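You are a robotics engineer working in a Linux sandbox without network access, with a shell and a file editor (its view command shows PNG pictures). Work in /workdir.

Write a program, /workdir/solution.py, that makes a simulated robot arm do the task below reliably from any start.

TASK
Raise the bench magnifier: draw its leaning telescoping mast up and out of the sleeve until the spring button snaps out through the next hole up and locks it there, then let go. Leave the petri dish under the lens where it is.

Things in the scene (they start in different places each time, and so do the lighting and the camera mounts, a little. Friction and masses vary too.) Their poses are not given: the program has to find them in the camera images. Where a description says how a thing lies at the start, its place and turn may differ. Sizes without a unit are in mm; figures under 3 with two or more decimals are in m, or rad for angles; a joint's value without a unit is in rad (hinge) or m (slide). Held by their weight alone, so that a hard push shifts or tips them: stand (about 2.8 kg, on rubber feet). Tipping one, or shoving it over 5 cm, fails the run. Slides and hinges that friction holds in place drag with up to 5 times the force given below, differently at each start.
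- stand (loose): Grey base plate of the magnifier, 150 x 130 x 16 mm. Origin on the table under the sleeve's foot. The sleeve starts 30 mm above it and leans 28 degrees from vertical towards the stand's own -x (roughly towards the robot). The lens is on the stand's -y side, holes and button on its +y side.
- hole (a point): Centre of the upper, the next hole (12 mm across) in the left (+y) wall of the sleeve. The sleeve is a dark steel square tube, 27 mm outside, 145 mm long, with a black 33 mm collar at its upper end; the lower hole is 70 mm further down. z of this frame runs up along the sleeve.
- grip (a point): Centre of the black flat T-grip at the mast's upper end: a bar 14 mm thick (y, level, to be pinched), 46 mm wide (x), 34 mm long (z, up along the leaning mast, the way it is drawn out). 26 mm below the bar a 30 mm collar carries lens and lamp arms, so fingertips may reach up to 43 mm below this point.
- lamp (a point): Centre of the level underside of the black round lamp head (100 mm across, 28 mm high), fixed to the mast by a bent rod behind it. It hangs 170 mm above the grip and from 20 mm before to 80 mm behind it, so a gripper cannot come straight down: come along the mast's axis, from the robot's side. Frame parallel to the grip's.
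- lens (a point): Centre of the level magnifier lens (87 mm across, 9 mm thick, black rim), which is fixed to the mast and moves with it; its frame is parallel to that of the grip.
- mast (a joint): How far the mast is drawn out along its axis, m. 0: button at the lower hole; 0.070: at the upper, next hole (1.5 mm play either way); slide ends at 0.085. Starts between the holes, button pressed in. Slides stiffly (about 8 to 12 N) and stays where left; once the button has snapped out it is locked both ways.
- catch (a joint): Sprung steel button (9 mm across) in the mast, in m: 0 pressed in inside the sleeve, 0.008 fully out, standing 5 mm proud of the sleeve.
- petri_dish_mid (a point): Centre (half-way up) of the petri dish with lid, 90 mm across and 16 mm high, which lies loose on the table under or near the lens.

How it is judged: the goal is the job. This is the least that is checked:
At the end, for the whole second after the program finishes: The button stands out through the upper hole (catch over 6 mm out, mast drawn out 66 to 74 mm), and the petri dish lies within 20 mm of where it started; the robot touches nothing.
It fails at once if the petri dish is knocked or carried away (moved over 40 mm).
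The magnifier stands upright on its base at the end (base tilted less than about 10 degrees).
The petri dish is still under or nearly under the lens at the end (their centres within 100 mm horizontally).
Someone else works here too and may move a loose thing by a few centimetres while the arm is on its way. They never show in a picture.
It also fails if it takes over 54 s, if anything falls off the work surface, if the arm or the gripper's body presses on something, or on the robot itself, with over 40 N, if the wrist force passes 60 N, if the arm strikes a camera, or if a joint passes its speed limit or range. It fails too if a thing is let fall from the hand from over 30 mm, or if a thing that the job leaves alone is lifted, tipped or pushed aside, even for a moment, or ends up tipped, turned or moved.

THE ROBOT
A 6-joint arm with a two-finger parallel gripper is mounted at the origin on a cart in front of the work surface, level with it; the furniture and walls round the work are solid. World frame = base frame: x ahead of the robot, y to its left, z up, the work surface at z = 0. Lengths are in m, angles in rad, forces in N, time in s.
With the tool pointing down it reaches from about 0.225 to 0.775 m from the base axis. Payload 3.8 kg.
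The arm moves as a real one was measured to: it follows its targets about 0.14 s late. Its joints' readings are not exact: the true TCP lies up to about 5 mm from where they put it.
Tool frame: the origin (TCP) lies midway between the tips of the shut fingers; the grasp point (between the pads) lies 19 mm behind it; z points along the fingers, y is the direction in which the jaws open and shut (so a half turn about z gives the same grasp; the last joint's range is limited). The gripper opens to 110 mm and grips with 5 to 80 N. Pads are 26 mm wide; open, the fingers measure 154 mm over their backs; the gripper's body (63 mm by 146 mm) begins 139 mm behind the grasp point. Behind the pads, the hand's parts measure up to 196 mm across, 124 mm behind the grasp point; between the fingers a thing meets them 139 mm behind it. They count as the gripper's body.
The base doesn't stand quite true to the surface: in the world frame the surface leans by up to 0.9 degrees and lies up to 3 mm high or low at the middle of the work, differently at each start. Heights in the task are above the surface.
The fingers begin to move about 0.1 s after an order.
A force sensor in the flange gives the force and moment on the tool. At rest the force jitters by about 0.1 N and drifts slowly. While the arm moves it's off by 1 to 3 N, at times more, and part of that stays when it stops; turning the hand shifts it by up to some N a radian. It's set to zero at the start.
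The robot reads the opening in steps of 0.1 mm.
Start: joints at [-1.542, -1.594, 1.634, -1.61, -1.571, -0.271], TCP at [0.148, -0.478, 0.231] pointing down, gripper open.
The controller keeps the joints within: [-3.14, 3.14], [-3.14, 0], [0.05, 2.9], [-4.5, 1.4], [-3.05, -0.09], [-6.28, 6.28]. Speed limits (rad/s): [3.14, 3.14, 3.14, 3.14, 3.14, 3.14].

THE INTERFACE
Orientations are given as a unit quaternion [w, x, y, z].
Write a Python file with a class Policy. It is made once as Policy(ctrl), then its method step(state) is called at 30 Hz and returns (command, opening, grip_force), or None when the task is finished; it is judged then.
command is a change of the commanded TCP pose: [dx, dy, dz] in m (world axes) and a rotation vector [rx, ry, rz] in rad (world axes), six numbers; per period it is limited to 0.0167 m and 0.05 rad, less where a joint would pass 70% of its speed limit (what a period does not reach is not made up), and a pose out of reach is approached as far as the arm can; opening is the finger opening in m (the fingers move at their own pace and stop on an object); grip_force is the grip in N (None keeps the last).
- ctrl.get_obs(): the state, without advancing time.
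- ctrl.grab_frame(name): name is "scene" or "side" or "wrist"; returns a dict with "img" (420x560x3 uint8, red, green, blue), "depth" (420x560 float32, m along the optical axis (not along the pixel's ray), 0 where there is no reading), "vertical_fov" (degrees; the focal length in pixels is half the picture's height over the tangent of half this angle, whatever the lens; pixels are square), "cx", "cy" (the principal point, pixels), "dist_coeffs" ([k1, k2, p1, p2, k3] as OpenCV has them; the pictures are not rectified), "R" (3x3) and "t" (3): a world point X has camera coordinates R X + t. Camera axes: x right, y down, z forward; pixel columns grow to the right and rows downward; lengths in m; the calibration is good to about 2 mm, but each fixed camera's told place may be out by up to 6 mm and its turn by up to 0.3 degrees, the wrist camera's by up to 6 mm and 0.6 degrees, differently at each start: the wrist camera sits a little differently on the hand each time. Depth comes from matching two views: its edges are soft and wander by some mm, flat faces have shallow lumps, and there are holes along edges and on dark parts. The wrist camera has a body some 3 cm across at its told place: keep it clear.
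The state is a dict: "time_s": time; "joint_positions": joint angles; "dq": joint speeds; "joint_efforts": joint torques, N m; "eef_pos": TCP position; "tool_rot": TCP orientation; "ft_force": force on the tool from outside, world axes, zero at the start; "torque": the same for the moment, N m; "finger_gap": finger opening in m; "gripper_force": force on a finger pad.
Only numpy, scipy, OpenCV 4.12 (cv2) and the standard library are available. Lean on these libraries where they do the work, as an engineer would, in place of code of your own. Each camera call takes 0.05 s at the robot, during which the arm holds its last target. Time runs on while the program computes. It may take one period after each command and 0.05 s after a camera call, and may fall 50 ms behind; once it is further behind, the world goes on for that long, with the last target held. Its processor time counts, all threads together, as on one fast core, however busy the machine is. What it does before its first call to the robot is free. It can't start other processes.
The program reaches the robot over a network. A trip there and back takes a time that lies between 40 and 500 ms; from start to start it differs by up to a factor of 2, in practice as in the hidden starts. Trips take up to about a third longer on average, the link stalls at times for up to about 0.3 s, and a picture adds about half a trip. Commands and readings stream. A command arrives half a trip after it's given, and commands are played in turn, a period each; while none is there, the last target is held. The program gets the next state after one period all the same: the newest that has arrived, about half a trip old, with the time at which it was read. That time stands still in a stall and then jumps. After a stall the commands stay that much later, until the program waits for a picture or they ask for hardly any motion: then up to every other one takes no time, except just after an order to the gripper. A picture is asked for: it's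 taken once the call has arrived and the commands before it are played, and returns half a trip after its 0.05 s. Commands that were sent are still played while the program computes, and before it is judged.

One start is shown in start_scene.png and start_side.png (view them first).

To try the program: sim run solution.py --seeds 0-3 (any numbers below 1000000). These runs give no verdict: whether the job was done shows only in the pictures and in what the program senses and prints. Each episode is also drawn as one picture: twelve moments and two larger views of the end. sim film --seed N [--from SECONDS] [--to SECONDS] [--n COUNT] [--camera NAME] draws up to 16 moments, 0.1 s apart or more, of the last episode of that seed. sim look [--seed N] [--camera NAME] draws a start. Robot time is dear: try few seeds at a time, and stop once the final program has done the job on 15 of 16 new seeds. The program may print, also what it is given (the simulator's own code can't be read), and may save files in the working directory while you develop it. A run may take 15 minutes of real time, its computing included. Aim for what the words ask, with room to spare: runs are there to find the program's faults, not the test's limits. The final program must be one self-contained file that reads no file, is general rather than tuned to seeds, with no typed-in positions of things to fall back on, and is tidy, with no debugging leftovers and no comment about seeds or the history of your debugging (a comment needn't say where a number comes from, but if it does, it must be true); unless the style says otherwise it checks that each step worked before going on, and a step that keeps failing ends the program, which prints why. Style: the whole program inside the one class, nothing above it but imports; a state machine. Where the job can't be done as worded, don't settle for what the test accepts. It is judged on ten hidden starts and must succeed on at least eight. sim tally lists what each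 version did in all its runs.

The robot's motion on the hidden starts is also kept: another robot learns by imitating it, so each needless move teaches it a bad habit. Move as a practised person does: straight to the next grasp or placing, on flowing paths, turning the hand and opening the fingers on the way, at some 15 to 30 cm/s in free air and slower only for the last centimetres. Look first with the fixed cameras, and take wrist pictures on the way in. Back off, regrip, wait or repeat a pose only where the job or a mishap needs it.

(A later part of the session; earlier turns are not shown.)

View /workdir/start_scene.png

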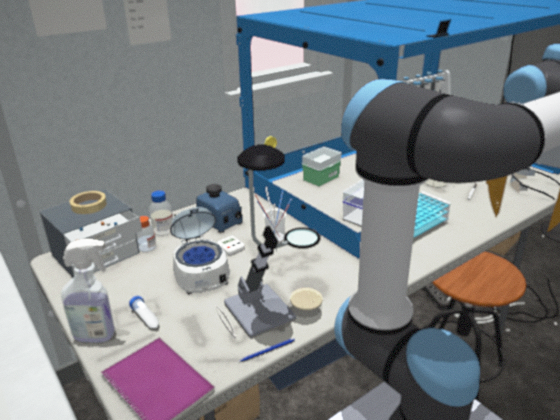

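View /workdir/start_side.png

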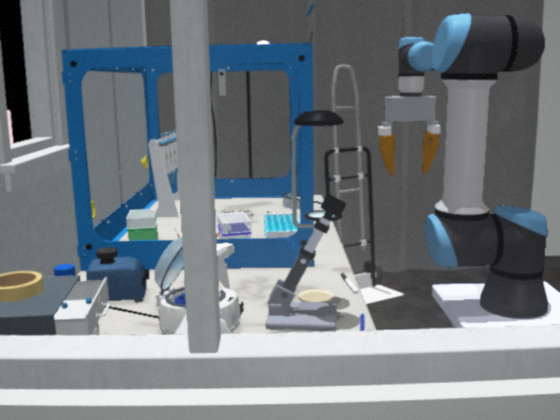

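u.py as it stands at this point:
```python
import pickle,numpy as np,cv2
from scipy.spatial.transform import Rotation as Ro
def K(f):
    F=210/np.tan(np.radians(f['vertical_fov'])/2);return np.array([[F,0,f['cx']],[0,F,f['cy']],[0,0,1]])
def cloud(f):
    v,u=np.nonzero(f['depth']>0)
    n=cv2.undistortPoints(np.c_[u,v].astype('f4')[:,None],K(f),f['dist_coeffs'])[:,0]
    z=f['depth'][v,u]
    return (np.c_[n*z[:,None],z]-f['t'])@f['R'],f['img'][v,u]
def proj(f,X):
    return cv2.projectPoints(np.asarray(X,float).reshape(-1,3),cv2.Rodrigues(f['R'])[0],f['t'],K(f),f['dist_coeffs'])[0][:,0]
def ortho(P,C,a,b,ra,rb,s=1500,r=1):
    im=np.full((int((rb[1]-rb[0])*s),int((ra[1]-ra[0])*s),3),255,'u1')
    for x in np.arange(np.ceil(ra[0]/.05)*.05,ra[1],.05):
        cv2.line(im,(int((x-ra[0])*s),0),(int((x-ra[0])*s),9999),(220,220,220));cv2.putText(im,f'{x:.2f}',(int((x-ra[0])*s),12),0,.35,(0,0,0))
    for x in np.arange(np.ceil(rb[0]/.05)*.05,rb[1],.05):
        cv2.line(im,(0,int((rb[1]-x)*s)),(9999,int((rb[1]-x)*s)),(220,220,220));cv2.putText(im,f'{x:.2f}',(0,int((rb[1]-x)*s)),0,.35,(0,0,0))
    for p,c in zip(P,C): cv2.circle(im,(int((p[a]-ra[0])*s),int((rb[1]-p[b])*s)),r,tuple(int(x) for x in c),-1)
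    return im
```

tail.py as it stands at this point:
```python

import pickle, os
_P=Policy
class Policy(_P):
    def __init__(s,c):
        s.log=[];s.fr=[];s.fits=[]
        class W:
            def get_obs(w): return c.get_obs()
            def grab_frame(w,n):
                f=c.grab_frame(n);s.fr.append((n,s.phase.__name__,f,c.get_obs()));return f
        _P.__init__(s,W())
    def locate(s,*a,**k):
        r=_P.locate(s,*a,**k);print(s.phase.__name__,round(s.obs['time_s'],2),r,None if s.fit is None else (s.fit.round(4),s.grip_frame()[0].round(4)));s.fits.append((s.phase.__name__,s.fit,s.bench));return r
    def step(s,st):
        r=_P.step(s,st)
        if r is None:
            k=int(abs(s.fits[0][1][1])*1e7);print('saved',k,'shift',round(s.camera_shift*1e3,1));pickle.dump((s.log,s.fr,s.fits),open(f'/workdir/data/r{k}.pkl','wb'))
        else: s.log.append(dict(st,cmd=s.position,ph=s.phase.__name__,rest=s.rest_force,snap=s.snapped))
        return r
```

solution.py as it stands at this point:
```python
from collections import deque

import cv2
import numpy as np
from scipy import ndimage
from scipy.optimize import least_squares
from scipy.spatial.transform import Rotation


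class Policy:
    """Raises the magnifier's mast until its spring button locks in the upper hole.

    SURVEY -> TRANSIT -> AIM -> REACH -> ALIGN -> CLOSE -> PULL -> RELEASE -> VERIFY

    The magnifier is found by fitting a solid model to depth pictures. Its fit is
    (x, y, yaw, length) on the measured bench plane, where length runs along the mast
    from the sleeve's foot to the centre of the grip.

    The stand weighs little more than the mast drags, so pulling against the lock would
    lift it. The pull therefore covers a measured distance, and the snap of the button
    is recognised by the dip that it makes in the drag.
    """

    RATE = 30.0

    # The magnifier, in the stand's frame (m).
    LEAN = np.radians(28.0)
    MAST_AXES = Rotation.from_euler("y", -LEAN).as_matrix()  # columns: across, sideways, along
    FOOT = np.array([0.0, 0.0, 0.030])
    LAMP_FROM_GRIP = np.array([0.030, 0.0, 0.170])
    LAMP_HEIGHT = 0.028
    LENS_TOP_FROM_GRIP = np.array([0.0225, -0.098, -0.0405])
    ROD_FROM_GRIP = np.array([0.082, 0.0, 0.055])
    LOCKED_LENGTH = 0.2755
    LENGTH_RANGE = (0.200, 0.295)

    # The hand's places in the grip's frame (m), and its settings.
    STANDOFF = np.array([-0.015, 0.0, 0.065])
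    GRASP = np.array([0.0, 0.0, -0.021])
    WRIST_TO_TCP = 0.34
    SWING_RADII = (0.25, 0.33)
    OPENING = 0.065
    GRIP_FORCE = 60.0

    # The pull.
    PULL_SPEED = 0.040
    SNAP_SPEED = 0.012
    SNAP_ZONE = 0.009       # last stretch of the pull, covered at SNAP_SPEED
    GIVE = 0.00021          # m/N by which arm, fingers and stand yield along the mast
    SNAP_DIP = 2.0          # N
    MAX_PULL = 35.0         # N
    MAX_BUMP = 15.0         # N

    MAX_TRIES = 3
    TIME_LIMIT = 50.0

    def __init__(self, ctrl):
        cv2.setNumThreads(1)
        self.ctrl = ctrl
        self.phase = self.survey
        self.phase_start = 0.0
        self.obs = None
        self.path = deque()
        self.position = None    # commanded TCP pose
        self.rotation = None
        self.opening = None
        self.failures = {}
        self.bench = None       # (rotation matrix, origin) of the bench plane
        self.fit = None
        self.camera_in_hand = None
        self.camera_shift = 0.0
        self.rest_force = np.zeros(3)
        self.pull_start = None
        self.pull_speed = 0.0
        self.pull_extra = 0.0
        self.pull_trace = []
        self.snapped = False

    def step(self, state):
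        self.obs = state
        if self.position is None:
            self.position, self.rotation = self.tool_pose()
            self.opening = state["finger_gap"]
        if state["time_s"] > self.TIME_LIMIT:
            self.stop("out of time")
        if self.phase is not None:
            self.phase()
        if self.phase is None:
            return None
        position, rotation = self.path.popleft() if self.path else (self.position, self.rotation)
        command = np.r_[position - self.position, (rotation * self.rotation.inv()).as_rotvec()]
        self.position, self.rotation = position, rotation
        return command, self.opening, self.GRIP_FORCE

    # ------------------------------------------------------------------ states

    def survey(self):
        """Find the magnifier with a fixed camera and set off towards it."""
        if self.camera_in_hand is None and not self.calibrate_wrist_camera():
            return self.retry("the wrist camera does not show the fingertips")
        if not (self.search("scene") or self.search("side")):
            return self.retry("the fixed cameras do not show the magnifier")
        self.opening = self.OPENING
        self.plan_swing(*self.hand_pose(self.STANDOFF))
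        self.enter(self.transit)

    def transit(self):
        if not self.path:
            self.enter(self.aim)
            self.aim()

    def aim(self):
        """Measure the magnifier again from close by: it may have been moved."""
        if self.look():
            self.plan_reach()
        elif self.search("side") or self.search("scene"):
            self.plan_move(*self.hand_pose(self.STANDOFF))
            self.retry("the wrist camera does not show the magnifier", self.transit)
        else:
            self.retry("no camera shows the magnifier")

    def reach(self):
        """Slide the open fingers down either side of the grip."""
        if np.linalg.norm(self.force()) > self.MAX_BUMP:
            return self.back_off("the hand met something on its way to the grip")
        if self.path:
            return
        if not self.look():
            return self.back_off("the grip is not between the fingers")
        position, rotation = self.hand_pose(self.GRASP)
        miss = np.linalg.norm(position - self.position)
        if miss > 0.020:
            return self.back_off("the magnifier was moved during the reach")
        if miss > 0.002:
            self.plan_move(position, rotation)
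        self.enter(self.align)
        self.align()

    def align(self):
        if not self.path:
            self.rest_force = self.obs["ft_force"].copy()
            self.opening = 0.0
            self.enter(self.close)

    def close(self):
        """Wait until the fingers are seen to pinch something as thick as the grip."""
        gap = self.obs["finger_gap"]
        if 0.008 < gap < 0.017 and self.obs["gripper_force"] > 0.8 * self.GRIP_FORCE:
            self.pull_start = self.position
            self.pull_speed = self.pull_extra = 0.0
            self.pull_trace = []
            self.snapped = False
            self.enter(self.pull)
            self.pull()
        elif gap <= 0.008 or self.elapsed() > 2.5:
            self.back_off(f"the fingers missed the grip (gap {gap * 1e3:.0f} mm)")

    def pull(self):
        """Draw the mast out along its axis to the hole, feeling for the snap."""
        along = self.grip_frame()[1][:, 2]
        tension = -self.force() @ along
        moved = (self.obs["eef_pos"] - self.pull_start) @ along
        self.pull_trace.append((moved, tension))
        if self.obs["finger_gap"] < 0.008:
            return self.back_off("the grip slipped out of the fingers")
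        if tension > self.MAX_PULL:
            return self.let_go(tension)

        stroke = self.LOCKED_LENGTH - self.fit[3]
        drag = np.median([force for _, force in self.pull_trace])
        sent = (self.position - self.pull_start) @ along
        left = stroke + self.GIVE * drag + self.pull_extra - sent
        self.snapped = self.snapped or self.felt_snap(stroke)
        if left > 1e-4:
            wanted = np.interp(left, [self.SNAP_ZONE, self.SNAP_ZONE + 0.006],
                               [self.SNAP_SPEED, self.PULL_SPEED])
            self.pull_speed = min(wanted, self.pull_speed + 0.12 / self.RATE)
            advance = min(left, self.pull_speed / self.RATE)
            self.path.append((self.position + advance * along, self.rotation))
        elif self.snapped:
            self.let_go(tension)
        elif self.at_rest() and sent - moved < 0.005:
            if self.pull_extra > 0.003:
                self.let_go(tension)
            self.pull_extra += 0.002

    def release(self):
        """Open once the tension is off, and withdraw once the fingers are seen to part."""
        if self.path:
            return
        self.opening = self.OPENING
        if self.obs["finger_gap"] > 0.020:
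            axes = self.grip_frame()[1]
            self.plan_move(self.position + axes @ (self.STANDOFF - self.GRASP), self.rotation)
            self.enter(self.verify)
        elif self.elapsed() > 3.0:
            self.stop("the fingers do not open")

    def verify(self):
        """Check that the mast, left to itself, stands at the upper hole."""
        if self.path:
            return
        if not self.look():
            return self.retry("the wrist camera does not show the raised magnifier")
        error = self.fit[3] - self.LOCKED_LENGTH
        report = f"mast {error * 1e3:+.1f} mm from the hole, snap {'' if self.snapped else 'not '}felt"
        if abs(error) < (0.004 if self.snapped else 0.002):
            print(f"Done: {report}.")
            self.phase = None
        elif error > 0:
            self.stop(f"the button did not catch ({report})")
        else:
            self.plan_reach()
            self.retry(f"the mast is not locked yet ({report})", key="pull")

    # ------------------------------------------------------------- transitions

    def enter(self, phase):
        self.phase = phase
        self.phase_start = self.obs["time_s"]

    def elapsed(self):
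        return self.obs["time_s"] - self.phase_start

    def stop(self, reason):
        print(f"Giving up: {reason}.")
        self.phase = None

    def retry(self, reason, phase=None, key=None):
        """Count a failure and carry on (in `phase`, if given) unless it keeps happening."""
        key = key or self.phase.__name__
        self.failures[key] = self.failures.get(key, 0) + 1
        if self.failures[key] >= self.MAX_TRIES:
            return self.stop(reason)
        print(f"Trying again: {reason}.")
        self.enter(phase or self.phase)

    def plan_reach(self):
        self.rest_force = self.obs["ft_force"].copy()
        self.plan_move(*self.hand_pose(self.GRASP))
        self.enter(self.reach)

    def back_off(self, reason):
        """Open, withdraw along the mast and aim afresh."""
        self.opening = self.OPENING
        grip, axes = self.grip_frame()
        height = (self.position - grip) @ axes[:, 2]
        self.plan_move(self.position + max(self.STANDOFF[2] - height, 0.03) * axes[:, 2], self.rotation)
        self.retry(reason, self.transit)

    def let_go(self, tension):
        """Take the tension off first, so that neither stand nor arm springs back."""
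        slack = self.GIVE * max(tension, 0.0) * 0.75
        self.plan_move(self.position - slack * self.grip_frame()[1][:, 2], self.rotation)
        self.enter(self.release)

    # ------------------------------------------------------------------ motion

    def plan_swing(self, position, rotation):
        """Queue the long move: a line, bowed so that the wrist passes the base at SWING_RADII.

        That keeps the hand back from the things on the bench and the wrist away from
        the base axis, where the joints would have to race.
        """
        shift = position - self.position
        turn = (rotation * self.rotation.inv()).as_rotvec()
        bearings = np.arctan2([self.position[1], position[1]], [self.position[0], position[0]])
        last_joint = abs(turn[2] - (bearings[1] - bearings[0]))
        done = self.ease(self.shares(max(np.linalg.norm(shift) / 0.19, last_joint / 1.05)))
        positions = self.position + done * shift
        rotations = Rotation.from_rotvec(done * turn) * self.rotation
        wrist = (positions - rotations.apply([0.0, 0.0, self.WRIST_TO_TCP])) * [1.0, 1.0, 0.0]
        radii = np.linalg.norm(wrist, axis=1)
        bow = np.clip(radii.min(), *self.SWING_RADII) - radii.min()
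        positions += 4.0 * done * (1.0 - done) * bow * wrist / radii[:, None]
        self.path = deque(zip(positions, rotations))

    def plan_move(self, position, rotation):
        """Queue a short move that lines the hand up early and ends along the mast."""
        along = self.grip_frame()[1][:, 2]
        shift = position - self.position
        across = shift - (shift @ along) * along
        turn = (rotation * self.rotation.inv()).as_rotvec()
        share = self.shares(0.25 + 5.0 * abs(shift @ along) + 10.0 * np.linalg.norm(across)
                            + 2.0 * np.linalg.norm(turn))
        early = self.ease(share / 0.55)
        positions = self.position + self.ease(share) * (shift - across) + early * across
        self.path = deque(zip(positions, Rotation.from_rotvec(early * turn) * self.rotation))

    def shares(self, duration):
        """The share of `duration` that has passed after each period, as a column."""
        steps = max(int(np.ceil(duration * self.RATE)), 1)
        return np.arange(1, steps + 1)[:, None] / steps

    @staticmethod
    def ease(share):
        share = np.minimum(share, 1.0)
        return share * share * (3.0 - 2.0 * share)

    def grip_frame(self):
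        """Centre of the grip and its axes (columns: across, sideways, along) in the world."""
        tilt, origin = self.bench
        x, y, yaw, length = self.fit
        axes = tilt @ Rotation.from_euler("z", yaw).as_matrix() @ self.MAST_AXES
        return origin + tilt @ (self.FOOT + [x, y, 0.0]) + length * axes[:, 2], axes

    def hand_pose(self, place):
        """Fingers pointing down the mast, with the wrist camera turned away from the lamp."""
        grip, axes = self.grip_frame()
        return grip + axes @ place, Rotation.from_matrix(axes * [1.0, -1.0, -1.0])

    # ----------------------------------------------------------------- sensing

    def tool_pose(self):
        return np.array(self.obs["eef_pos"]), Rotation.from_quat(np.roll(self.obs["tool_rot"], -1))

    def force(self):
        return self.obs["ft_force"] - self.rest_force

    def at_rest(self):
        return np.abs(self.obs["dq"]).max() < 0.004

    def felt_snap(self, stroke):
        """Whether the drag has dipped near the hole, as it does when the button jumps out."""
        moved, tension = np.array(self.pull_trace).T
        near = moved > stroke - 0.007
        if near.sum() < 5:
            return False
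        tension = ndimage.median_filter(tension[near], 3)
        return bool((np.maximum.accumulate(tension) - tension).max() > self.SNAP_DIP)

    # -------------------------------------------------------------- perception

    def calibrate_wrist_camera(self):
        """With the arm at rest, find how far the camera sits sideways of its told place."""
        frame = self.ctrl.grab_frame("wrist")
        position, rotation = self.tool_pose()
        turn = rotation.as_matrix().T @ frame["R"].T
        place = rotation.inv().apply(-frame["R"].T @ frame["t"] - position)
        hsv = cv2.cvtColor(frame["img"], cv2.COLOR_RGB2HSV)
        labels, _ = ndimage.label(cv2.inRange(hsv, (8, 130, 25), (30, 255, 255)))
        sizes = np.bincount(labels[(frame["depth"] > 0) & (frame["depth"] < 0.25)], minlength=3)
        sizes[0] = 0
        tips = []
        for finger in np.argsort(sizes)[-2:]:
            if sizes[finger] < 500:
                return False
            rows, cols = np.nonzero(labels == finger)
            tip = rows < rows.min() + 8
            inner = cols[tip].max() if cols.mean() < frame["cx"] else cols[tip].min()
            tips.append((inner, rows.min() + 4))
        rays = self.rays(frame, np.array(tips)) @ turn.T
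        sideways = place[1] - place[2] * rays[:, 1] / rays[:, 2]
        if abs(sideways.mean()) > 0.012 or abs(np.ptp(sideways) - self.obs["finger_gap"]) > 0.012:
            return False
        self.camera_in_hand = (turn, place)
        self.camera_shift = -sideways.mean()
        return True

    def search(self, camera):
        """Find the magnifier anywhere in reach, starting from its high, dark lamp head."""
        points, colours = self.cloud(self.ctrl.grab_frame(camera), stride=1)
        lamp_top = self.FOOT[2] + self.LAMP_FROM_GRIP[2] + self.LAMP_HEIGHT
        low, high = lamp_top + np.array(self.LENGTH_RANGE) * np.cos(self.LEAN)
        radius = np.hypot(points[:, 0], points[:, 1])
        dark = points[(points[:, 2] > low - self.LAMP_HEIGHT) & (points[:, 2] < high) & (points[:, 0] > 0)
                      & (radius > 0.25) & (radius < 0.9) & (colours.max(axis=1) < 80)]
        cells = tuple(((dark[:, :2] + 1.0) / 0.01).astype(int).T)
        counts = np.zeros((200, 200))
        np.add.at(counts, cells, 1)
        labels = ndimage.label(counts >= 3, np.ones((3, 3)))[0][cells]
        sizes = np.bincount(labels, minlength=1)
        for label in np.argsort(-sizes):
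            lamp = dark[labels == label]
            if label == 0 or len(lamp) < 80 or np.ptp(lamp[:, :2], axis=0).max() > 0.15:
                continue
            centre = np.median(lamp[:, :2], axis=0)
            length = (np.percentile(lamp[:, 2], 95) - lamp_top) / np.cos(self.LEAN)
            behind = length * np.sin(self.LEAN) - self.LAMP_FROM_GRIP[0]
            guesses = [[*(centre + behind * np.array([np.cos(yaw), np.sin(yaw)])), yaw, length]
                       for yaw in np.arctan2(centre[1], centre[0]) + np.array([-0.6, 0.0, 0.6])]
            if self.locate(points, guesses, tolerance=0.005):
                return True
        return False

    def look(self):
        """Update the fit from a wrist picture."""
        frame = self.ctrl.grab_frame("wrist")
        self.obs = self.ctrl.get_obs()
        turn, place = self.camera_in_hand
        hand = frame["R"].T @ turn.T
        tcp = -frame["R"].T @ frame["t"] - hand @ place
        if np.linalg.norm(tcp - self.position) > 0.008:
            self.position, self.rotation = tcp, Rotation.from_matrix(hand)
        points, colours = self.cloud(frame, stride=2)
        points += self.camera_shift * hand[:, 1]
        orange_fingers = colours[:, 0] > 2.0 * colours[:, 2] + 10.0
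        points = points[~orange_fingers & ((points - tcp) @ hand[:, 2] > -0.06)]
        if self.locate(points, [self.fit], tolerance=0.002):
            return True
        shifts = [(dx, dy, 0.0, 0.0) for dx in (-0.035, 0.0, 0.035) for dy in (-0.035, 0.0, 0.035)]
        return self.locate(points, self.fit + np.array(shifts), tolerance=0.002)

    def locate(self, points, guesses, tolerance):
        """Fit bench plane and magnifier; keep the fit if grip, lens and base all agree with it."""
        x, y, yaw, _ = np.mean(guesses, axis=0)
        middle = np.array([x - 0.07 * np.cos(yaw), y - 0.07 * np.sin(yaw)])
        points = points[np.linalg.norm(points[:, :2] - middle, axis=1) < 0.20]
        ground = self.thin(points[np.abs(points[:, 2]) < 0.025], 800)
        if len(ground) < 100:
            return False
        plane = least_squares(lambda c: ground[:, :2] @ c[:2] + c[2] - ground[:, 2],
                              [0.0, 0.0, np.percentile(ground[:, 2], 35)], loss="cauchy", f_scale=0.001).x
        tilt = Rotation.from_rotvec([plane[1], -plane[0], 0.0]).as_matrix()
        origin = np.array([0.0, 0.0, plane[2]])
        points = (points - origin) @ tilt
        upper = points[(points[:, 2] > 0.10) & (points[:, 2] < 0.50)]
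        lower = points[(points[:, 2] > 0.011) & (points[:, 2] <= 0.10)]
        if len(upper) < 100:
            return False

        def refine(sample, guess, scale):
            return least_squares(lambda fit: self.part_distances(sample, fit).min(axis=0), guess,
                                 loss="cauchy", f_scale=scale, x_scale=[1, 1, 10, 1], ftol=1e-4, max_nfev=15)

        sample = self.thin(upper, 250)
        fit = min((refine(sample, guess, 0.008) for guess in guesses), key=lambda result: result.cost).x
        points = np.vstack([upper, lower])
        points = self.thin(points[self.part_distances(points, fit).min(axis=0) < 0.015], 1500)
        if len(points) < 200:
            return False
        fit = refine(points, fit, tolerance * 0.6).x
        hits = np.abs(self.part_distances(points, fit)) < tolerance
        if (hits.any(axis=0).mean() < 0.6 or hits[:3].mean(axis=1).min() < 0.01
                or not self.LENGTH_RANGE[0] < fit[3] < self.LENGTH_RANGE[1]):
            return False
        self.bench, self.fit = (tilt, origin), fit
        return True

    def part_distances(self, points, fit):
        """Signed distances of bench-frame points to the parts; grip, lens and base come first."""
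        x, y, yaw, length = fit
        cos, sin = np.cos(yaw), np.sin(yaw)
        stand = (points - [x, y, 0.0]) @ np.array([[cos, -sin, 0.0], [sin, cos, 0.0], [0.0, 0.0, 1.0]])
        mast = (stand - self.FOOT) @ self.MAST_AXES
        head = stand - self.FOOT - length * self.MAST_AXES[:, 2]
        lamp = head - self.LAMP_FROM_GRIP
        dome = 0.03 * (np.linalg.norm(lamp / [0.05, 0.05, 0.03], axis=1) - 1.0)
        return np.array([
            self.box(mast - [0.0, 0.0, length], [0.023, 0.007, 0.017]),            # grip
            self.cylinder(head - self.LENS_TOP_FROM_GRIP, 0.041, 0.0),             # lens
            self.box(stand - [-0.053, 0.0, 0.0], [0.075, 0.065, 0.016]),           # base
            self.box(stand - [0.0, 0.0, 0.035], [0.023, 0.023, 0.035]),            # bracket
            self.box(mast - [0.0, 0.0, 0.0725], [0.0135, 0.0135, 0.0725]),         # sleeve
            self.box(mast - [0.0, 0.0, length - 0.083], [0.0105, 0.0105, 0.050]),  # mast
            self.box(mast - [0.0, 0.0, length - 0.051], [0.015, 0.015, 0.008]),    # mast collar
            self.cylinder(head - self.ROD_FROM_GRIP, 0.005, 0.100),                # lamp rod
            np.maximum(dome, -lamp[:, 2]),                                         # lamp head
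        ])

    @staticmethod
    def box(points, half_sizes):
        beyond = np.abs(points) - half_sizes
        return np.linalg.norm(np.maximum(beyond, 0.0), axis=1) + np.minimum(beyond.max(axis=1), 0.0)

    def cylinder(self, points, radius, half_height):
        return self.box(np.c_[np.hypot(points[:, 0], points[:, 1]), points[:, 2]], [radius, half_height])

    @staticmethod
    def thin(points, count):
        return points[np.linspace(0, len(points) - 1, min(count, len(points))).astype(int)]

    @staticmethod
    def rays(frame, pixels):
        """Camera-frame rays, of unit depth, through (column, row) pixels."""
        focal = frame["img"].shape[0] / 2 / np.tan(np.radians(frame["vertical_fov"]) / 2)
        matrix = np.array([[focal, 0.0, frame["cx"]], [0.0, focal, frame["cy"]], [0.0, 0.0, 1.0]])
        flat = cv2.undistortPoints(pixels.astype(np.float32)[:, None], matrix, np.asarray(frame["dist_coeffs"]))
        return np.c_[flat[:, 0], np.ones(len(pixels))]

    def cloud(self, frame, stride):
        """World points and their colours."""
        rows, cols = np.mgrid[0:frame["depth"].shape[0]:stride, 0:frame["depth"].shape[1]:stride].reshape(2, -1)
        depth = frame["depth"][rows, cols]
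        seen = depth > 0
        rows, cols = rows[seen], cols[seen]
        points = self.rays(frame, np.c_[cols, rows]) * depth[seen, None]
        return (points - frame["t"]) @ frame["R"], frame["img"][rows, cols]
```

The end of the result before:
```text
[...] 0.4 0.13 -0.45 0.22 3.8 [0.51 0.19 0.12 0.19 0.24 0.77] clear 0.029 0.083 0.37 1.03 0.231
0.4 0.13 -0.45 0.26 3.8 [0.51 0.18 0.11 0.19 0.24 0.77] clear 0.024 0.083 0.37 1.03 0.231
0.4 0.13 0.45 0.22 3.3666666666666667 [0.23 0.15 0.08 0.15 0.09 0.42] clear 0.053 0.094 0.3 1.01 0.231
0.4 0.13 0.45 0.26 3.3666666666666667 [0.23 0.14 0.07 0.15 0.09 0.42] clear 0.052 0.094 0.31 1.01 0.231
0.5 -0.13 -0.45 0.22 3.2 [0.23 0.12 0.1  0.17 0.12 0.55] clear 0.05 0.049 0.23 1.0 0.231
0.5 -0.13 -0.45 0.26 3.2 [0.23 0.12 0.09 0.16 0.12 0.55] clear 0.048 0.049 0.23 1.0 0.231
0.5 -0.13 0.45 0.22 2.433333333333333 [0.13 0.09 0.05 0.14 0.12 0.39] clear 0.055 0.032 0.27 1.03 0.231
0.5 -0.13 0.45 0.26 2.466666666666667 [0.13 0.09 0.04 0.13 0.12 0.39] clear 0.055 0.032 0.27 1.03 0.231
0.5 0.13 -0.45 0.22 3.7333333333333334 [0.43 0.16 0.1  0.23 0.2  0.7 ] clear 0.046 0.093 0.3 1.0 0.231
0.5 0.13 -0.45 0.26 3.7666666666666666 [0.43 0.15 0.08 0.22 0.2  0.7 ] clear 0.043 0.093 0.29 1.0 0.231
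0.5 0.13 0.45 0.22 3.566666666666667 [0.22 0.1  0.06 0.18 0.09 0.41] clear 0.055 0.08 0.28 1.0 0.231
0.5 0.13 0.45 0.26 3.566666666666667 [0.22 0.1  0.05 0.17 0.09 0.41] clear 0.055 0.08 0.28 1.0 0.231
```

```bash
cd /workdir; python3 - <<'E'
s=open('solution.py').read()
a=s.index("        bearings = np.arctan2([self");b=s.index("    def plan_move(")
s=s[:a]+'''        duration = np.linalg.norm(shift) / self.SWING_SPEED
        while True:
            done = self.ease(self.shares(duration))
            positions = self.position + done * shift
            rotations = Rotation.from_rotvec(done * turn) * self.rotation
            wrist = (positions - rotations.apply([0.0, 0.0, self.WRIST_TO_TCP])) * [1.0, 1.0, 0.0]
            radii = np.linalg.norm(wrist, axis=1)
            bow = np.clip(radii.min(), *self.SWING_RADII) - radii.min()
            positions += 4.0 * done * (1.0 - done) * bow * wrist / radii[:, None]
            last_joint = done[:, 0] * turn[2] - np.unwrap(np.arctan2(wrist[:, 1], wrist[:, 0]))
            if np.abs(np.diff(last_joint)).max(initial=0.0) * self.RATE < self.MAX_JOINT_SPEED:
                break
            duration *= 1.08
        self.path = deque(zip(positions, rotations))

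'''+s[b:]
s=s.replace("    SWING_RADII","    SWING_SPEED = 0.20      # m/s, mean\n    MAX_JOINT_SPEED = 1.95  # rad/s\n    SWING_RADII",1)
open('solution.py','w').write(s)
E
python3 t3.py | tail -16 | sed -n '1~2p'; cat solution.py tail.py > dbg.py; sim run dbg.py --seeds 1-4
```

```text
0.4 -0.13 -0.45 0.22 2.933333333333333 [0.22 0.19 0.13 0.12 0.1  0.53] clear 0.042 0.09 0.24 1.01 0.231
0.4 -0.13 0.45 0.22 2.033333333333333 [0.07 0.13 0.1  0.11 0.13 0.38] clear 0.055 0.071 0.3 1.0 0.231
0.4 0.13 -0.45 0.22 5.3 [0.37 0.13 0.08 0.14 0.17 0.55] clear 0.029 0.083 0.27 1.03 0.231
0.4 0.13 0.45 0.22 3.2 [0.24 0.15 0.09 0.16 0.1  0.44] clear 0.053 0.094 0.32 1.01 0.231
0.5 -0.13 -0.45 0.22 2.8666666666666667 [0.26 0.14 0.11 0.19 0.13 0.61] clear 0.05 0.049 0.26 1.0 0.231
0.5 -0.13 0.45 0.22 2.3333333333333335 [0.14 0.1  0.05 0.15 0.12 0.41] clear 0.055 0.032 0.29 1.03 0.231
0.5 0.13 -0.45 0.22 4.466666666666667 [0.36 0.13 0.08 0.19 0.17 0.59] clear 0.046 0.093 0.25 1.0 0.231
0.5 0.13 0.45 0.22 3.4 [0.23 0.1  0.06 0.19 0.09 0.43] clear 0.055 0.08 0.3 1.0 0.231
seed 1: ran (13.22 s, 0.24 s of it while the program computed)
  peaks (forces smoothed over 0.04 s; joint_speed as a share of its limit): {'wrist_N': 17.02, 'joint_speed': 0.44}
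  printed:
    survey 0.0 True (array([0.5756, 0.0117, 0.2618, 0.2285]), array([ 0.4738, -0.0151,  0.2295]))
    aim 4.69 True (array([0.573 , 0.0119, 0.2277, 0.2301]), array([ 0.4701, -0.0126,  0.2326]))
    reach 6.38 True (array([0.572 , 0.0114, 0.225 , 0.2301]), array([ 0.4696, -0.0125,  0.2322]))
    verify 11.63 True (array([0.5715, 0.0105, 0.2146, 0.2763]), array([ 0.4476, -0.0171,  0.2737]))
    Done: mast +0.8 mm from the hole, snap felt.
    saved 116927 shift -4.7
seed 2: ran (11.02 s, 0.11 s of it while the program computed)
  peaks (forces smoothed over 0.04 s; joint_speed as a share of its limit): {'wrist_N': 18.43, 'joint_speed': 0.52}
  printed:
    survey 0.0 True (array([0.562 , 0.0251, 0.0706, 0.2338]), array([0.4522, 0.0139, 0.2332]))
    aim 3.92 True (array([0.5681, 0.0206, 0.0447, 0.2343]), array([0.4584, 0.0111, 0.2343]))
    reach 5.3 True (array([0.5673, 0.0194, 0.0352, 0.2344]), array([0.4577, 0.0113, 0.2341]))
    verify 9.6 True (array([0.5659, 0.0206, 0.0383, 0.2762]), array([0.4365, 0.0105, 0.2713]))
    Done: mast +0.7 mm from the hole, snap felt.
    saved 250542 shift 0.7
seed 3: ran (11.47 s, 0.18 s of it while the program computed)
  peaks (forces smoothed over 0.04 s; joint_speed as a share of its limit): {'wrist_N': 19.84, 'joint_speed': 0.46}
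  printed:
    survey 0.0 True (array([ 0.5913, -0.079 ,  0.1916,  0.233 ]), array([ 0.4781, -0.0993,  0.2357]))
    aim 3.82 True (array([ 0.5881, -0.0803,  0.1606,  0.2349]), array([ 0.4748, -0.099 ,  0.2316]))
    reach 5.2 True (array([ 0.5867, -0.0796,  0.1612,  0.2353]), array([ 0.4737, -0.0984,  0.2315]))
    verify 9.97 True (array([ 0.5846, -0.0815,  0.1487,  0.2752]), array([ 0.4517, -0.102 ,  0.2668]))
    Done: mast -0.3 mm from the hole, snap felt.
    saved 790266 shift -0.7
seed 4: ran (11.03 s, 0.22 s of it while the program computed)
  peaks (forces smoothed over 0.04 s; joint_speed as a share of its limit): {'wrist_N': 14.27, 'joint_speed': 0.45}
  printed:
    survey 0.0 True (array([0.5419, 0.0205, 0.1994, 0.2474]), array([ 0.4288, -0.0016,  0.254 ]))
    aim 3.87 True (array([0.5439, 0.0185, 0.1641, 0.2482]), array([ 4.301e-01, -1.000e-04,  2.446e-01]))
    reach 5.4 True (array([0.5426, 0.018 , 0.1662, 0.2484]), array([ 4.297e-01, -4.000e-04,  2.441e-01]))
    verify 9.56 True (array([0.543 , 0.0175, 0.1504, 0.2764]), array([ 0.416 , -0.0012,  0.2696]))
    Done: mast +0.9 mm from the hole, snap felt.
    saved 205097 shift -1.0
seed 1 drawn, picture: /workdir/pics/film_11_1.png
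seed 2 drawn, picture: /workdir/pics/film_11_2.png
seed 3 drawn, picture: /workdir/pics/film_11_3.png
seed 4 drawn, picture: /workdir/pics/film_11_4.png
4 run
```

```bash
cd /workdir; cat > pl.py <<'E'
from u import *
from solution import Policy
import sys
rows=[];crops=[]
for k in sys.argv[1:]:
    log,fr,fits=pickle.load(open(f'data/r{k}.pkl','rb'))
    p=Policy(None);_,p.fit,p.bench=[f for f in fits if f[0]=='reach'][-1];G,B=p.grip_frame()
    L=[l for l in log if l['ph'] in('close','pull','release')];p0=L[0]['cmd'];t0=L[0]['time_s']
    im=np.full((330,1500,3),255,'u1')
    for F in range(-10,26,5):cv2.line(im,(0,230-F*8),(1500,230-F*8),(220,220,220));cv2.putText(im,str(F),(0,230-F*8),0,.4,(0,0,0))
    for s in range(230,285,5):cv2.line(im,((s-225)*12,0),((s-225)*12,330),(220,220,220));cv2.putText(im,str(s),((s-225)*12,325),0,.4,(0,0,0))
    for t in range(7):cv2.line(im,(760+t*120,0),(760+t*120,330),(220,220,220))
    for l in L:
        f=(l['ft_force']-l['rest'])@B;s=((l['eef_pos']-p0)@B[:,2]+p.fit[3])*1e3;x=760+int((l['time_s']-t0)*120)
        for j,c in((2,(0,0,255) if l['ph']=='pull' else (0,0,0)),(0,(255,0,0)),(1,(0,160,0))):
            for xx in(int((s-225)*12),x):cv2.circle(im,(xx,int(230+f[j]*8)),2,c,-1)
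        cv2.circle(im,(x,int(300-(l['cmd']-p0)@B[:,2]*5e3)),1,(200,0,200),-1)
        if l['snap']:cv2.circle(im,(x,10),2,(0,0,0),-1)
    rows.append(im)
    ph=[(l['ph'],round(l['time_s'],2)) for i,l in enumerate(log) if i==0 or l['ph']!=log[i-1]['ph']];print(k,ph)
cv2.imwrite('o.png',np.vstack(rows))
E
python3 pl.py 116927 250542 790266 205097
```

View /workdir/o.png

View /workdir/pics/film_11_3.png

```text
116927 [('transit', 0.0), ('reach', 3.97), ('close', 5.63), ('pull', 7.07), ('release', 9.23), ('verify', 10.1)]
250542 [('transit', 0.0), ('reach', 3.54), ('close', 4.9), ('pull', 5.79), ('release', 7.7), ('verify', 8.37)]
790266 [('transit', 0.0), ('reach', 3.3), ('close', 4.69), ('pull', 5.81), ('release', 7.9), ('verify', 8.64)]
205097 [('transit', 0.0), ('reach', 3.44), ('close', 4.84), ('pull', 5.93), ('release', 7.63), ('verify', 8.3)]
```

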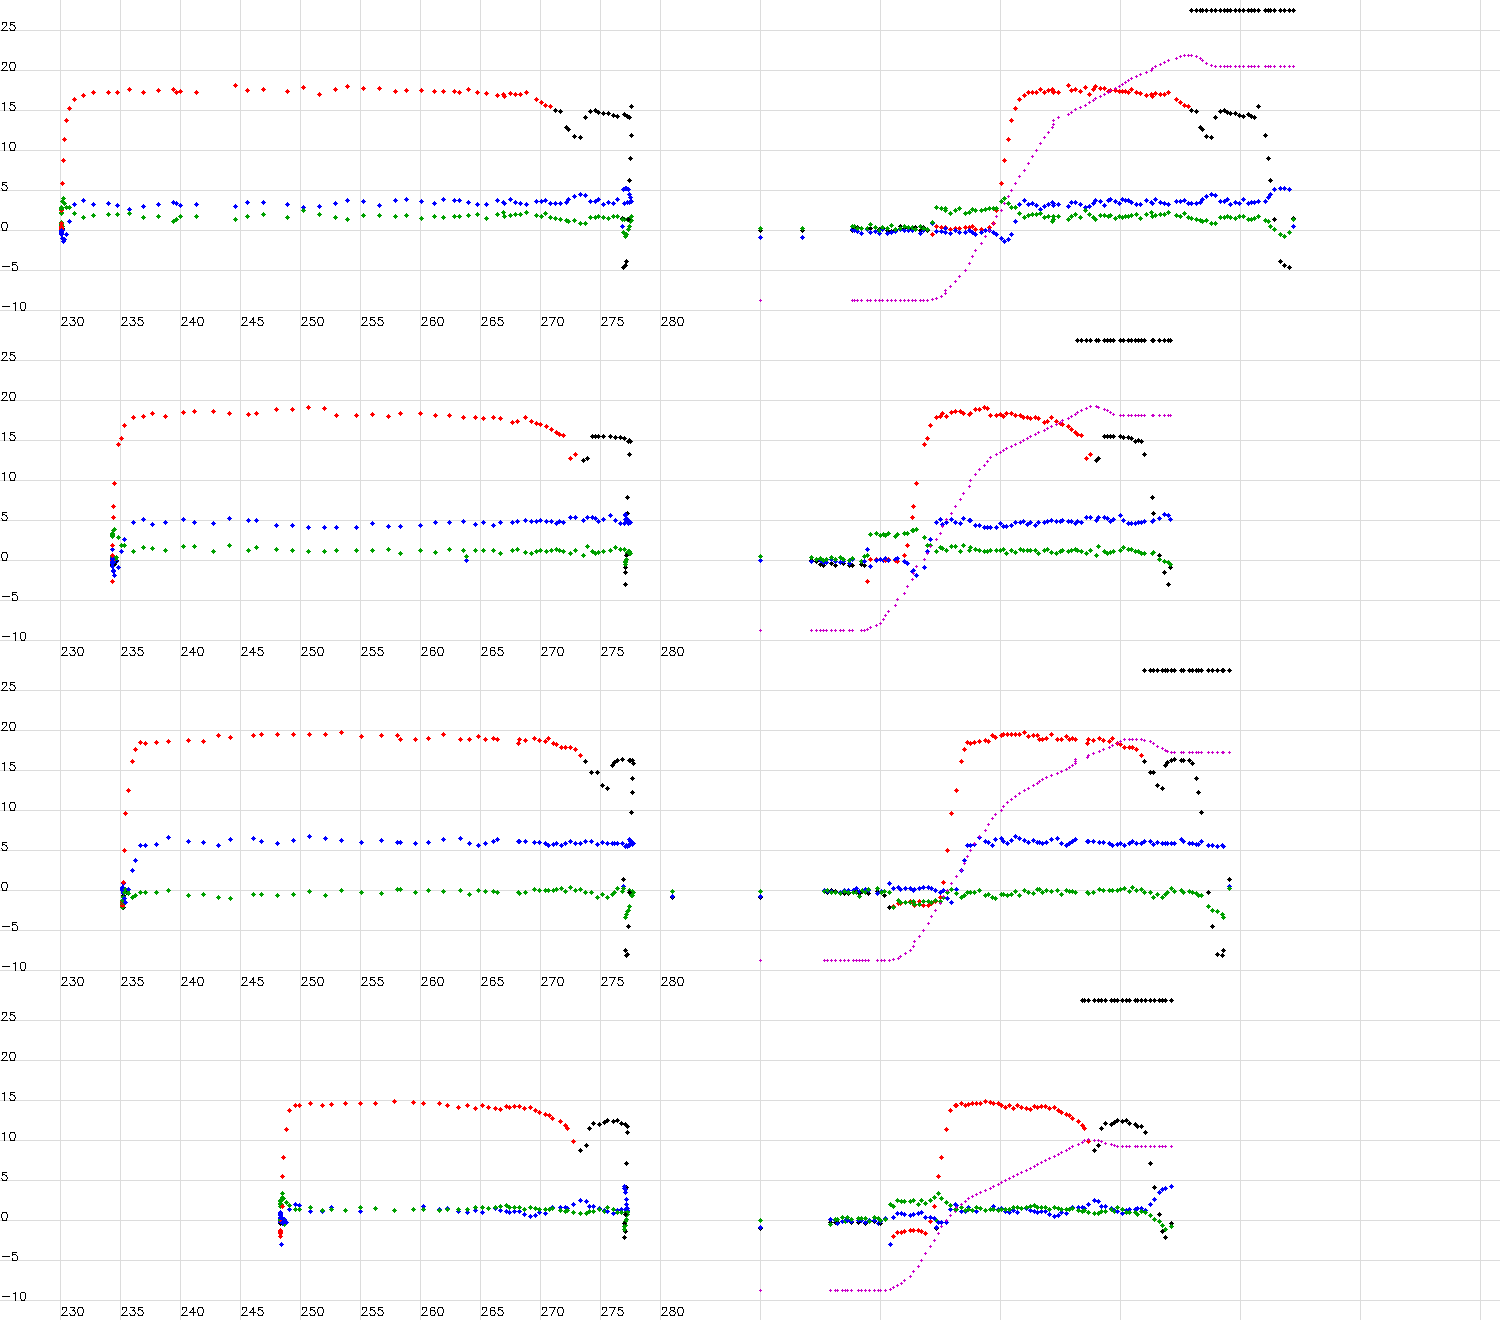

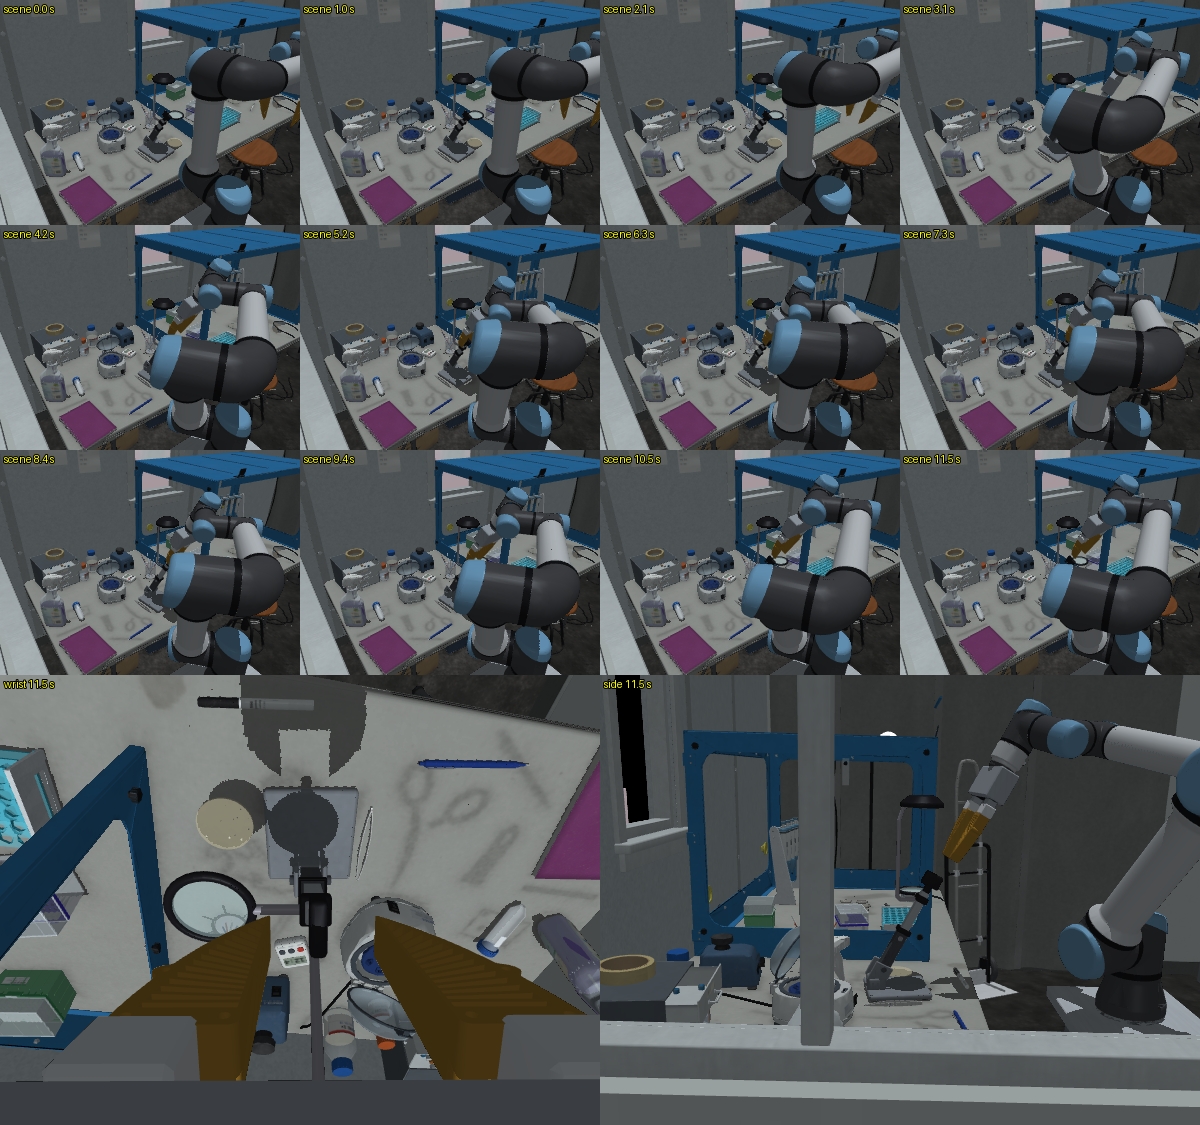

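```bash
cd /workdir; cat > m.py <<'E'
from u import *
from solution import Policy
np.set_printoptions(suppress=True,precision=2,linewidth=200)
def go(L,B,r):
    M=[((l['torque']-r['torque'])+np.cross(B[:,2]*.22,l['ft_force']-r['ft_force']))@B[:,1] for l in L];print(np.array(M[::3]))
for k in (116927,250542,790266,205097):
    log,fr,fits=pickle.load(open(f'data/r{k}.pkl','rb'))
    p=Policy(None);_,p.fit,p.bench=[f for f in fits if f[0]=='reach'][-1];G,B=p.grip_frame()
    go([l for l in log if l['ph'] in('pull','release')],B,[l for l in log if l['ph']=='close'][0])
log,fr,x=pickle.load(open('data/e0.pkl','rb'));B=Ro.from_euler('z',x[3]).as_matrix()@Policy.MAST_AXES
go([l for l in log if l['ph'] in('pull','hold')],B,[l for l in log if l['ph']=='close'][0])
E
python3 m.py
```

```text
[-0.09 -0.12 -0.16 -0.16 -0.12 -0.12 -0.31 -0.04  0.09  0.21  0.04  0.07 -0.01  0.05  0.1   0.05  0.08  0.15  0.06 -0.01  0.1   0.06  0.22  0.21  0.2   0.28  0.11  0.23  0.24  0.52 -0.13]
[ 0.08  0.04  0.06  0.04 -0.14  0.1   0.26  0.22  0.2   0.37  0.45  0.32  0.37  0.28  0.42  0.29  0.3   0.34  0.4   0.46  0.38  0.24  0.47  0.43  0.58  0.86]
[-0.05 -0.04 -0.03 -0.08  0.04 -0.23  0.22  0.47  0.74  0.6   0.64  0.59  0.61  0.64  0.65  0.55  0.5   0.56  0.58  0.56  0.56  0.57  0.62  0.63  0.45  0.57  0.57  0.57 -0.21]
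[-0.15 -0.11 -0.08 -0.03 -0.3  -0.27 -0.22 -0.27 -0.23 -0.22 -0.15 -0.29 -0.26 -0.26 -0.12 -0.25 -0.24 -0.18 -0.17 -0.12 -0.17 -0.16  0.03  0.32]
[ 0.06  0.02  0.1   0.06 -0.15 -0.23  0.16  0.26  0.24  0.19  0.16  0.09  0.05  0.12  0.13  0.16  0.12  0.15  0.27  0.16  0.13  0.12  0.12  0.17  0.28  0.23  0.15  0.21  0.2   0.68  0.86  1.02  1.12
  1.25  1.34  1.42  1.49  1.56  1.65  1.82  1.81  1.78  1.89]
```

```bash
cd /workdir; python3 - <<'E'
s=open('solution.py').read()
def rep(a,b):
    global s
    assert s.count(a)==1,a
    s=s.replace(a,b)
def blk(a,b,n):
    global s
    i=s.index(a);j=s.index(b,i);s=s[:i]+n+s[j:]
blk("    # The hand's places","    MAX_TRIES","""    # The hand: its places in the grip's frame, its sizes and its settings (m, N).
    STANDOFF = np.array([-0.015, 0.0, 0.065])
    GRASP = np.array([0.0, 0.0, -0.021])
    WRIST_TO_TCP = 0.34
    SENSOR_TO_GRIP = 0.22
    OPENING = 0.065
    GRIP_FORCE = 70.0
    MAX_BUMP = 15.0

    # The long move.
    SWING_SPEED = 0.20          # m/s, mean
    SWING_RADII = (0.25, 0.33)  # m
    MAX_JOINT_SPEED = 1.95      # rad/s

    # The pull.
    PULL_SPEED = 0.045          # m/s
    SNAP_SPEED = 0.012          # m/s
    SNAP_ZONE = 0.009           # m: the last stretch, covered at SNAP_SPEED
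    GIVE = 0.00022              # m/N by which arm, fingers and stand yield along the mast
    ARM_GIVE = 0.00012          # m/N: the part of that which is the arm's
    SNAP_DIP = 3.0              # N by which the drag falls as the button enters the hole
    SNAP_RISE = 1.5             # N by which it comes back once the button is out
    EXTRA_STEP = 0.0025         # m drawn further each time no snap has been felt
    MAX_EXTRA = 0.005           # m
    MAX_TENSION = 35.0          # N
    LIFT_MOMENT = 1.3           # N m at the grip: the stand is coming off the bench

""")
rep("""        self.rest_force = np.zeros(3)
""","""        self.rest_force = np.zeros(3)
        self.rest_torque = np.zeros(3)
""")
rep("""        self.pull_trace = []
        self.snapped = False

""","""        self.pull_idle = 0.0
        self.pull_trace = []    # (travel, tension, moment) of each reading
        self.snapped = False

""")
rep("""        if state["time_s"] > self.TIME_LIMIT:
            self.stop("out of time")
        if self.phase is not None:
            self.phase()
""","""        if state["time_s"] > self.TIME_LIMIT and self.phase != self.give_up:
            self.path.clear()
            self.stop("out of time")
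        self.phase()
""")
rep("""        miss = np.linalg.norm(position - self.position)
        if miss > 0.020:""","""        miss = (position - self.position) @ self.grip_frame()[1]
        if np.linalg.norm(miss) > 0.020:""")
rep("if miss > 0.002:","if abs(miss[1]) > 0.0015 or np.linalg.norm(miss) > 0.005:")
rep("""            self.rest_force = self.obs["ft_force"].copy()
            self.opening = 0.0""","""            self.tare()
            self.opening = 0.0""")
rep("""        self.rest_force = self.obs["ft_force"].copy()
        self.plan_move""","""        self.tare()
        self.plan_move""")
rep("self.pull_speed = self.pull_extra = 0.0","self.pull_speed = self.pull_extra = self.pull_idle = 0.0")
blk("    def pull(self)","    def release(",'''    def pull(self):
        """Draw the mast out along its axis to the hole, feeling for the snap."""
        _, sideways, along = self.grip_frame()[1].T
        moment = self.obs["torque"] - self.rest_torque + np.cross(self.SENSOR_TO_GRIP * along, self.force())
        self.pull_trace.append(((self.obs["eef_pos"] - self.pull_start) @ along,
                                -self.force() @ along, moment @ sideways))
        travel, tension, moment = np.array(self.pull_trace).T
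        stroke = self.LOCKED_LENGTH - self.fit[3]
        sent = (self.position - self.pull_start) @ along
        self.snapped = self.felt_snap(tension[travel > stroke - 0.009])

        if self.obs["finger_gap"] < 0.008:
            return self.back_off("the grip slipped out of the fingers")
        if moment[-3:].min() > self.LIFT_MOMENT or tension[-1] > self.MAX_TENSION:
            print("The stand is lifting: setting it down.")
            return self.let_go(sent - travel[moment < self.LIFT_MOMENT / 2].max(initial=0.0))

        drag = np.median(tension[travel > 0.002]) if travel.max() > 0.002 else tension.max()
        left = stroke + self.GIVE * drag + self.pull_extra - sent
        if self.snapped:
            self.let_go(self.ARM_GIVE * tension[-1] + self.pull_extra)
        elif left > 2e-4:
            wanted = np.interp(left, [self.SNAP_ZONE, self.SNAP_ZONE + 0.006],
                               [self.SNAP_SPEED, self.PULL_SPEED])
            self.pull_speed = min(wanted, self.pull_speed + 0.15 / self.RATE)
            self.path.append((self.position + min(left, self.pull_speed / self.RATE) * along, self.rotation))
        else:
            self.pull_idle += 1.0 / self.RATE
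            if self.pull_idle > 1.0 and self.pull_extra < self.MAX_EXTRA:
                self.pull_idle = 0.0
                self.pull_extra += self.EXTRA_STEP
            elif self.pull_idle > 1.0:
                self.let_go(self.ARM_GIVE * tension[-1] + self.pull_extra / 2)

''')
blk("        if abs(error) < (0.004","    # ------------------------------------------------------------- trans",'''        if (-0.003 if self.snapped else -0.001) < error < 0.004:
            print(f"Done: {report}.")
            self.phase = None
        elif error > 0:
            self.stop(f"the button did not catch ({report})")
        elif self.retry(f"the mast is not locked yet ({report})"):
            self.plan_reach()

    def give_up(self):
        """Finish any retreat with the fingers open, and end."""
        if not self.path:
            self.phase = None

''')
blk("    def stop(","    def plan_reach",'''    def stop(self, reason):
        print(f"Giving up: {reason}.")
        self.opening = max(self.opening, self.OPENING)
        self.path.append(self.path[-1] if self.path else (self.position, self.rotation))
        self.enter(self.give_up)

    def retry(self, reason, phase=None):
        """Count a failure of this state; carry on (in `phase`, if given) unless it keeps failing."""
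        name = self.phase.__name__
        self.failures[name] = self.failures.get(name, 0) + 1
        if self.failures[name] >= self.MAX_TRIES:
            self.stop(reason)
            return False
        print(f"Trying again: {reason}.")
        self.enter(phase or self.phase)
        return True

''')
blk("    def let_go(","    # ------------------------------------------------------------------ motion",'''    def let_go(self, slack):
        """Take the tension off first, so that neither stand nor arm springs back."""
        self.plan_move(self.position - slack * self.grip_frame()[1][:, 2], self.rotation)
        self.enter(self.release)

''')
blk("    def force(","    # -------------------------------------------------------------- perc",'''    def tare(self):
        self.rest_force, self.rest_torque = np.array(self.obs["ft_force"]), np.array(self.obs["torque"])

    def force(self):
        return self.obs["ft_force"] - self.rest_force

    def felt_snap(self, tension):
        """Whether the drag has dipped and come back, as it does when the button jumps out."""
        if len(tension) < 5:
            return False
        fall = np.maximum.accumulate(tension) - tension
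        lowest = np.argmax(fall)
        return bool(fall[lowest] > self.SNAP_DIP and tension[-2:].min() - tension[lowest] > self.SNAP_RISE)

''')
rep("""        if np.linalg.norm(tcp - self.position) > 0.008:
            self.position, self.rotation = tcp, Rotation.from_matrix(hand)
""","""        rotation = Rotation.from_matrix(hand)
        if np.linalg.norm(tcp - self.position) > 0.008 or (rotation * self.rotation.inv()).magnitude() > 0.04:
            self.position, self.rotation = tcp, rotation  # the arm did not reach its commanded pose
""")
rep("""        elif self.search("side") or self.search("scene"):
""","""        elif self.search("side") or self.search("scene"):
""")
open('solution.py','w').write(s)
E
cat solution.py tail.py > dbg.py; sim run dbg.py --seeds 5-10
```

```text
seed 5: ran (13.59 s, 0.21 s of it while the program computed)
  peaks (forces smoothed over 0.04 s; joint_speed as a share of its limit): {'wrist_N': 20.31, 'joint_speed': 0.59}
  printed:
    survey 0.0 True (array([ 0.5874,  0.0847, -0.0285,  0.2341]), array([0.4762, 0.0853, 0.2382]))
    aim 4.63 True (array([ 0.5759,  0.0851, -0.0376,  0.2353]), array([0.4667, 0.0857, 0.2286]))
    reach 5.87 True (array([ 0.5753,  0.0832, -0.0583,  0.2356]), array([0.4661, 0.0861, 0.229 ]))
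    verify 12.11 True (array([ 0.5676,  0.084 , -0.0684,  0.2742]), array([0.4408, 0.0885, 0.263 ]))
    Done: mast -1.3 mm from the hole, snap felt.
    saved 846573 shift 0.5
seed 6: ran (12.94 s, 0.21 s of it while the program computed)
  peaks (forces smoothed over 0.04 s; joint_speed as a share of its limit): {'wrist_N': 20.17, 'joint_speed': 0.44}
  printed:
    survey 0.0 True (array([ 0.5284, -0.0187,  0.1895,  0.2159]), array([ 0.4299, -0.0374,  0.2304]))
    aim 4.28 True (array([ 0.5244, -0.022 ,  0.1713,  0.2183]), array([ 0.4249, -0.0402,  0.2252]))
    reach 5.81 True (array([ 0.5224, -0.0218,  0.1722,  0.2186]), array([ 0.4236, -0.04  ,  0.2251]))
    verify 11.4 True (array([ 0.5193, -0.0224,  0.172 ,  0.276 ]), array([ 0.3934, -0.0458,  0.2763]))
    Done: mast +0.5 mm from the hole, snap felt.
    saved 186584 shift 1.2
seed 7: ran (12.35 s, 0.2 s of it while the program computed)
  peaks (forces smoothed over 0.04 s; joint_speed as a share of its limit): {'wrist_N': 20.05, 'joint_speed': 0.56}
  printed:
    survey 0.0 True (array([ 0.5504,  0.0208, -0.2077,  0.2273]), array([0.4431, 0.0389, 0.2299]))
    aim 4.72 True (array([ 0.5539,  0.0184, -0.2251,  0.2283]), array([0.4475, 0.0401, 0.2297]))
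    reach 6.12 True (array([ 0.5526,  0.0184, -0.2224,  0.2282]), array([0.4462, 0.0399, 0.2296]))
    verify 10.88 True (array([ 0.548 ,  0.0207, -0.2239,  0.2752]), array([0.42  , 0.0469, 0.2709]))
    Done: mast -0.3 mm from the hole, snap felt.
    saved 208167 shift -1.9
seed 8: ran (15.12 s, 0.23 s of it while the program computed)
  peaks (forces smoothed over 0.04 s; joint_speed as a share of its limit): {'wrist_N': 19.63, 'joint_speed': 0.55}
  printed:
    survey 0.0 True (array([ 0.5376,  0.0485, -0.2335,  0.222 ]), array([0.4349, 0.0752, 0.2343]))
    aim 6.06 True (array([ 0.5335,  0.0511, -0.2511,  0.2247]), array([0.433 , 0.0765, 0.226 ]))
    reach 7.8 True (array([ 0.5325,  0.0499, -0.259 ,  0.2247]), array([0.4322, 0.0762, 0.2261]))
    verify 13.53 True (array([ 0.528 ,  0.0531, -0.254 ,  0.2754]), array([0.4046, 0.0847, 0.271 ]))
    Done: mast -0.1 mm from the hole, snap felt.
    saved 484524 shift -2.2
seed 9: ran (13.31 s, 0.17 s of it while the program computed)
  peaks (forces smoothed over 0.04 s; joint_speed as a share of its limit): {'wrist_N': 20.52, 'joint_speed': 0.57}
  printed:
    survey 0.0 True (array([ 0.5619,  0.0052, -0.0303,  0.217 ]), array([0.4612, 0.0089, 0.2213]))
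    aim 4.63 True (array([ 0.5597,  0.0034, -0.0348,  0.2179]), array([0.4614, 0.0075, 0.2179]))
    reach 6.17 True (array([ 0.5591,  0.0031, -0.0394,  0.2179]), array([0.4612, 0.0078, 0.2183]))
    verify 11.76 True (array([ 0.5539,  0.0042, -0.0319,  0.2759]), array([0.4297, 0.009 , 0.2695]))
    Done: mast +0.4 mm from the hole, snap felt.
    saved 51774 shift 2.2
seed 10: ran (14.86 s, 0.25 s of it while the program computed)
  peaks (forces smoothed over 0.04 s; joint_speed as a share of its limit): {'wrist_N': 19.91, 'joint_speed': 0.57}
  printed:
    survey 0.0 True (array([ 0.5929, -0.0385, -0.2044,  0.2397]), array([ 0.4839, -0.0171,  0.2475]))
    aim 5.1 True (array([ 0.5954, -0.0456, -0.2521,  0.2404]), array([ 0.4897, -0.0177,  0.2381]))
    reach 6.88 True (array([ 0.5949, -0.0451, -0.2492,  0.2406]), array([ 0.4892, -0.0172,  0.2384]))
    verify 13.29 True (array([ 0.586 , -0.0442, -0.2614,  0.2742]), array([ 0.4657, -0.0109,  0.2683]))
    Done: mast -1.3 mm from the hole, snap felt.
    saved 385314 shift -5.0
seed 5 drawn, picture: /workdir/pics/film_17_5.png
seed 6 drawn, picture: /workdir/pics/film_17_6.png
seed 7 drawn, picture: /workdir/pics/film_17_7.png
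seed 8 drawn, picture: /workdir/pics/film_17_8.png
seed 9 drawn, picture: /workdir/pics/film_17_9.png
seed 10 drawn, picture: /workdir/pics/film_17_10.png
6 run
```

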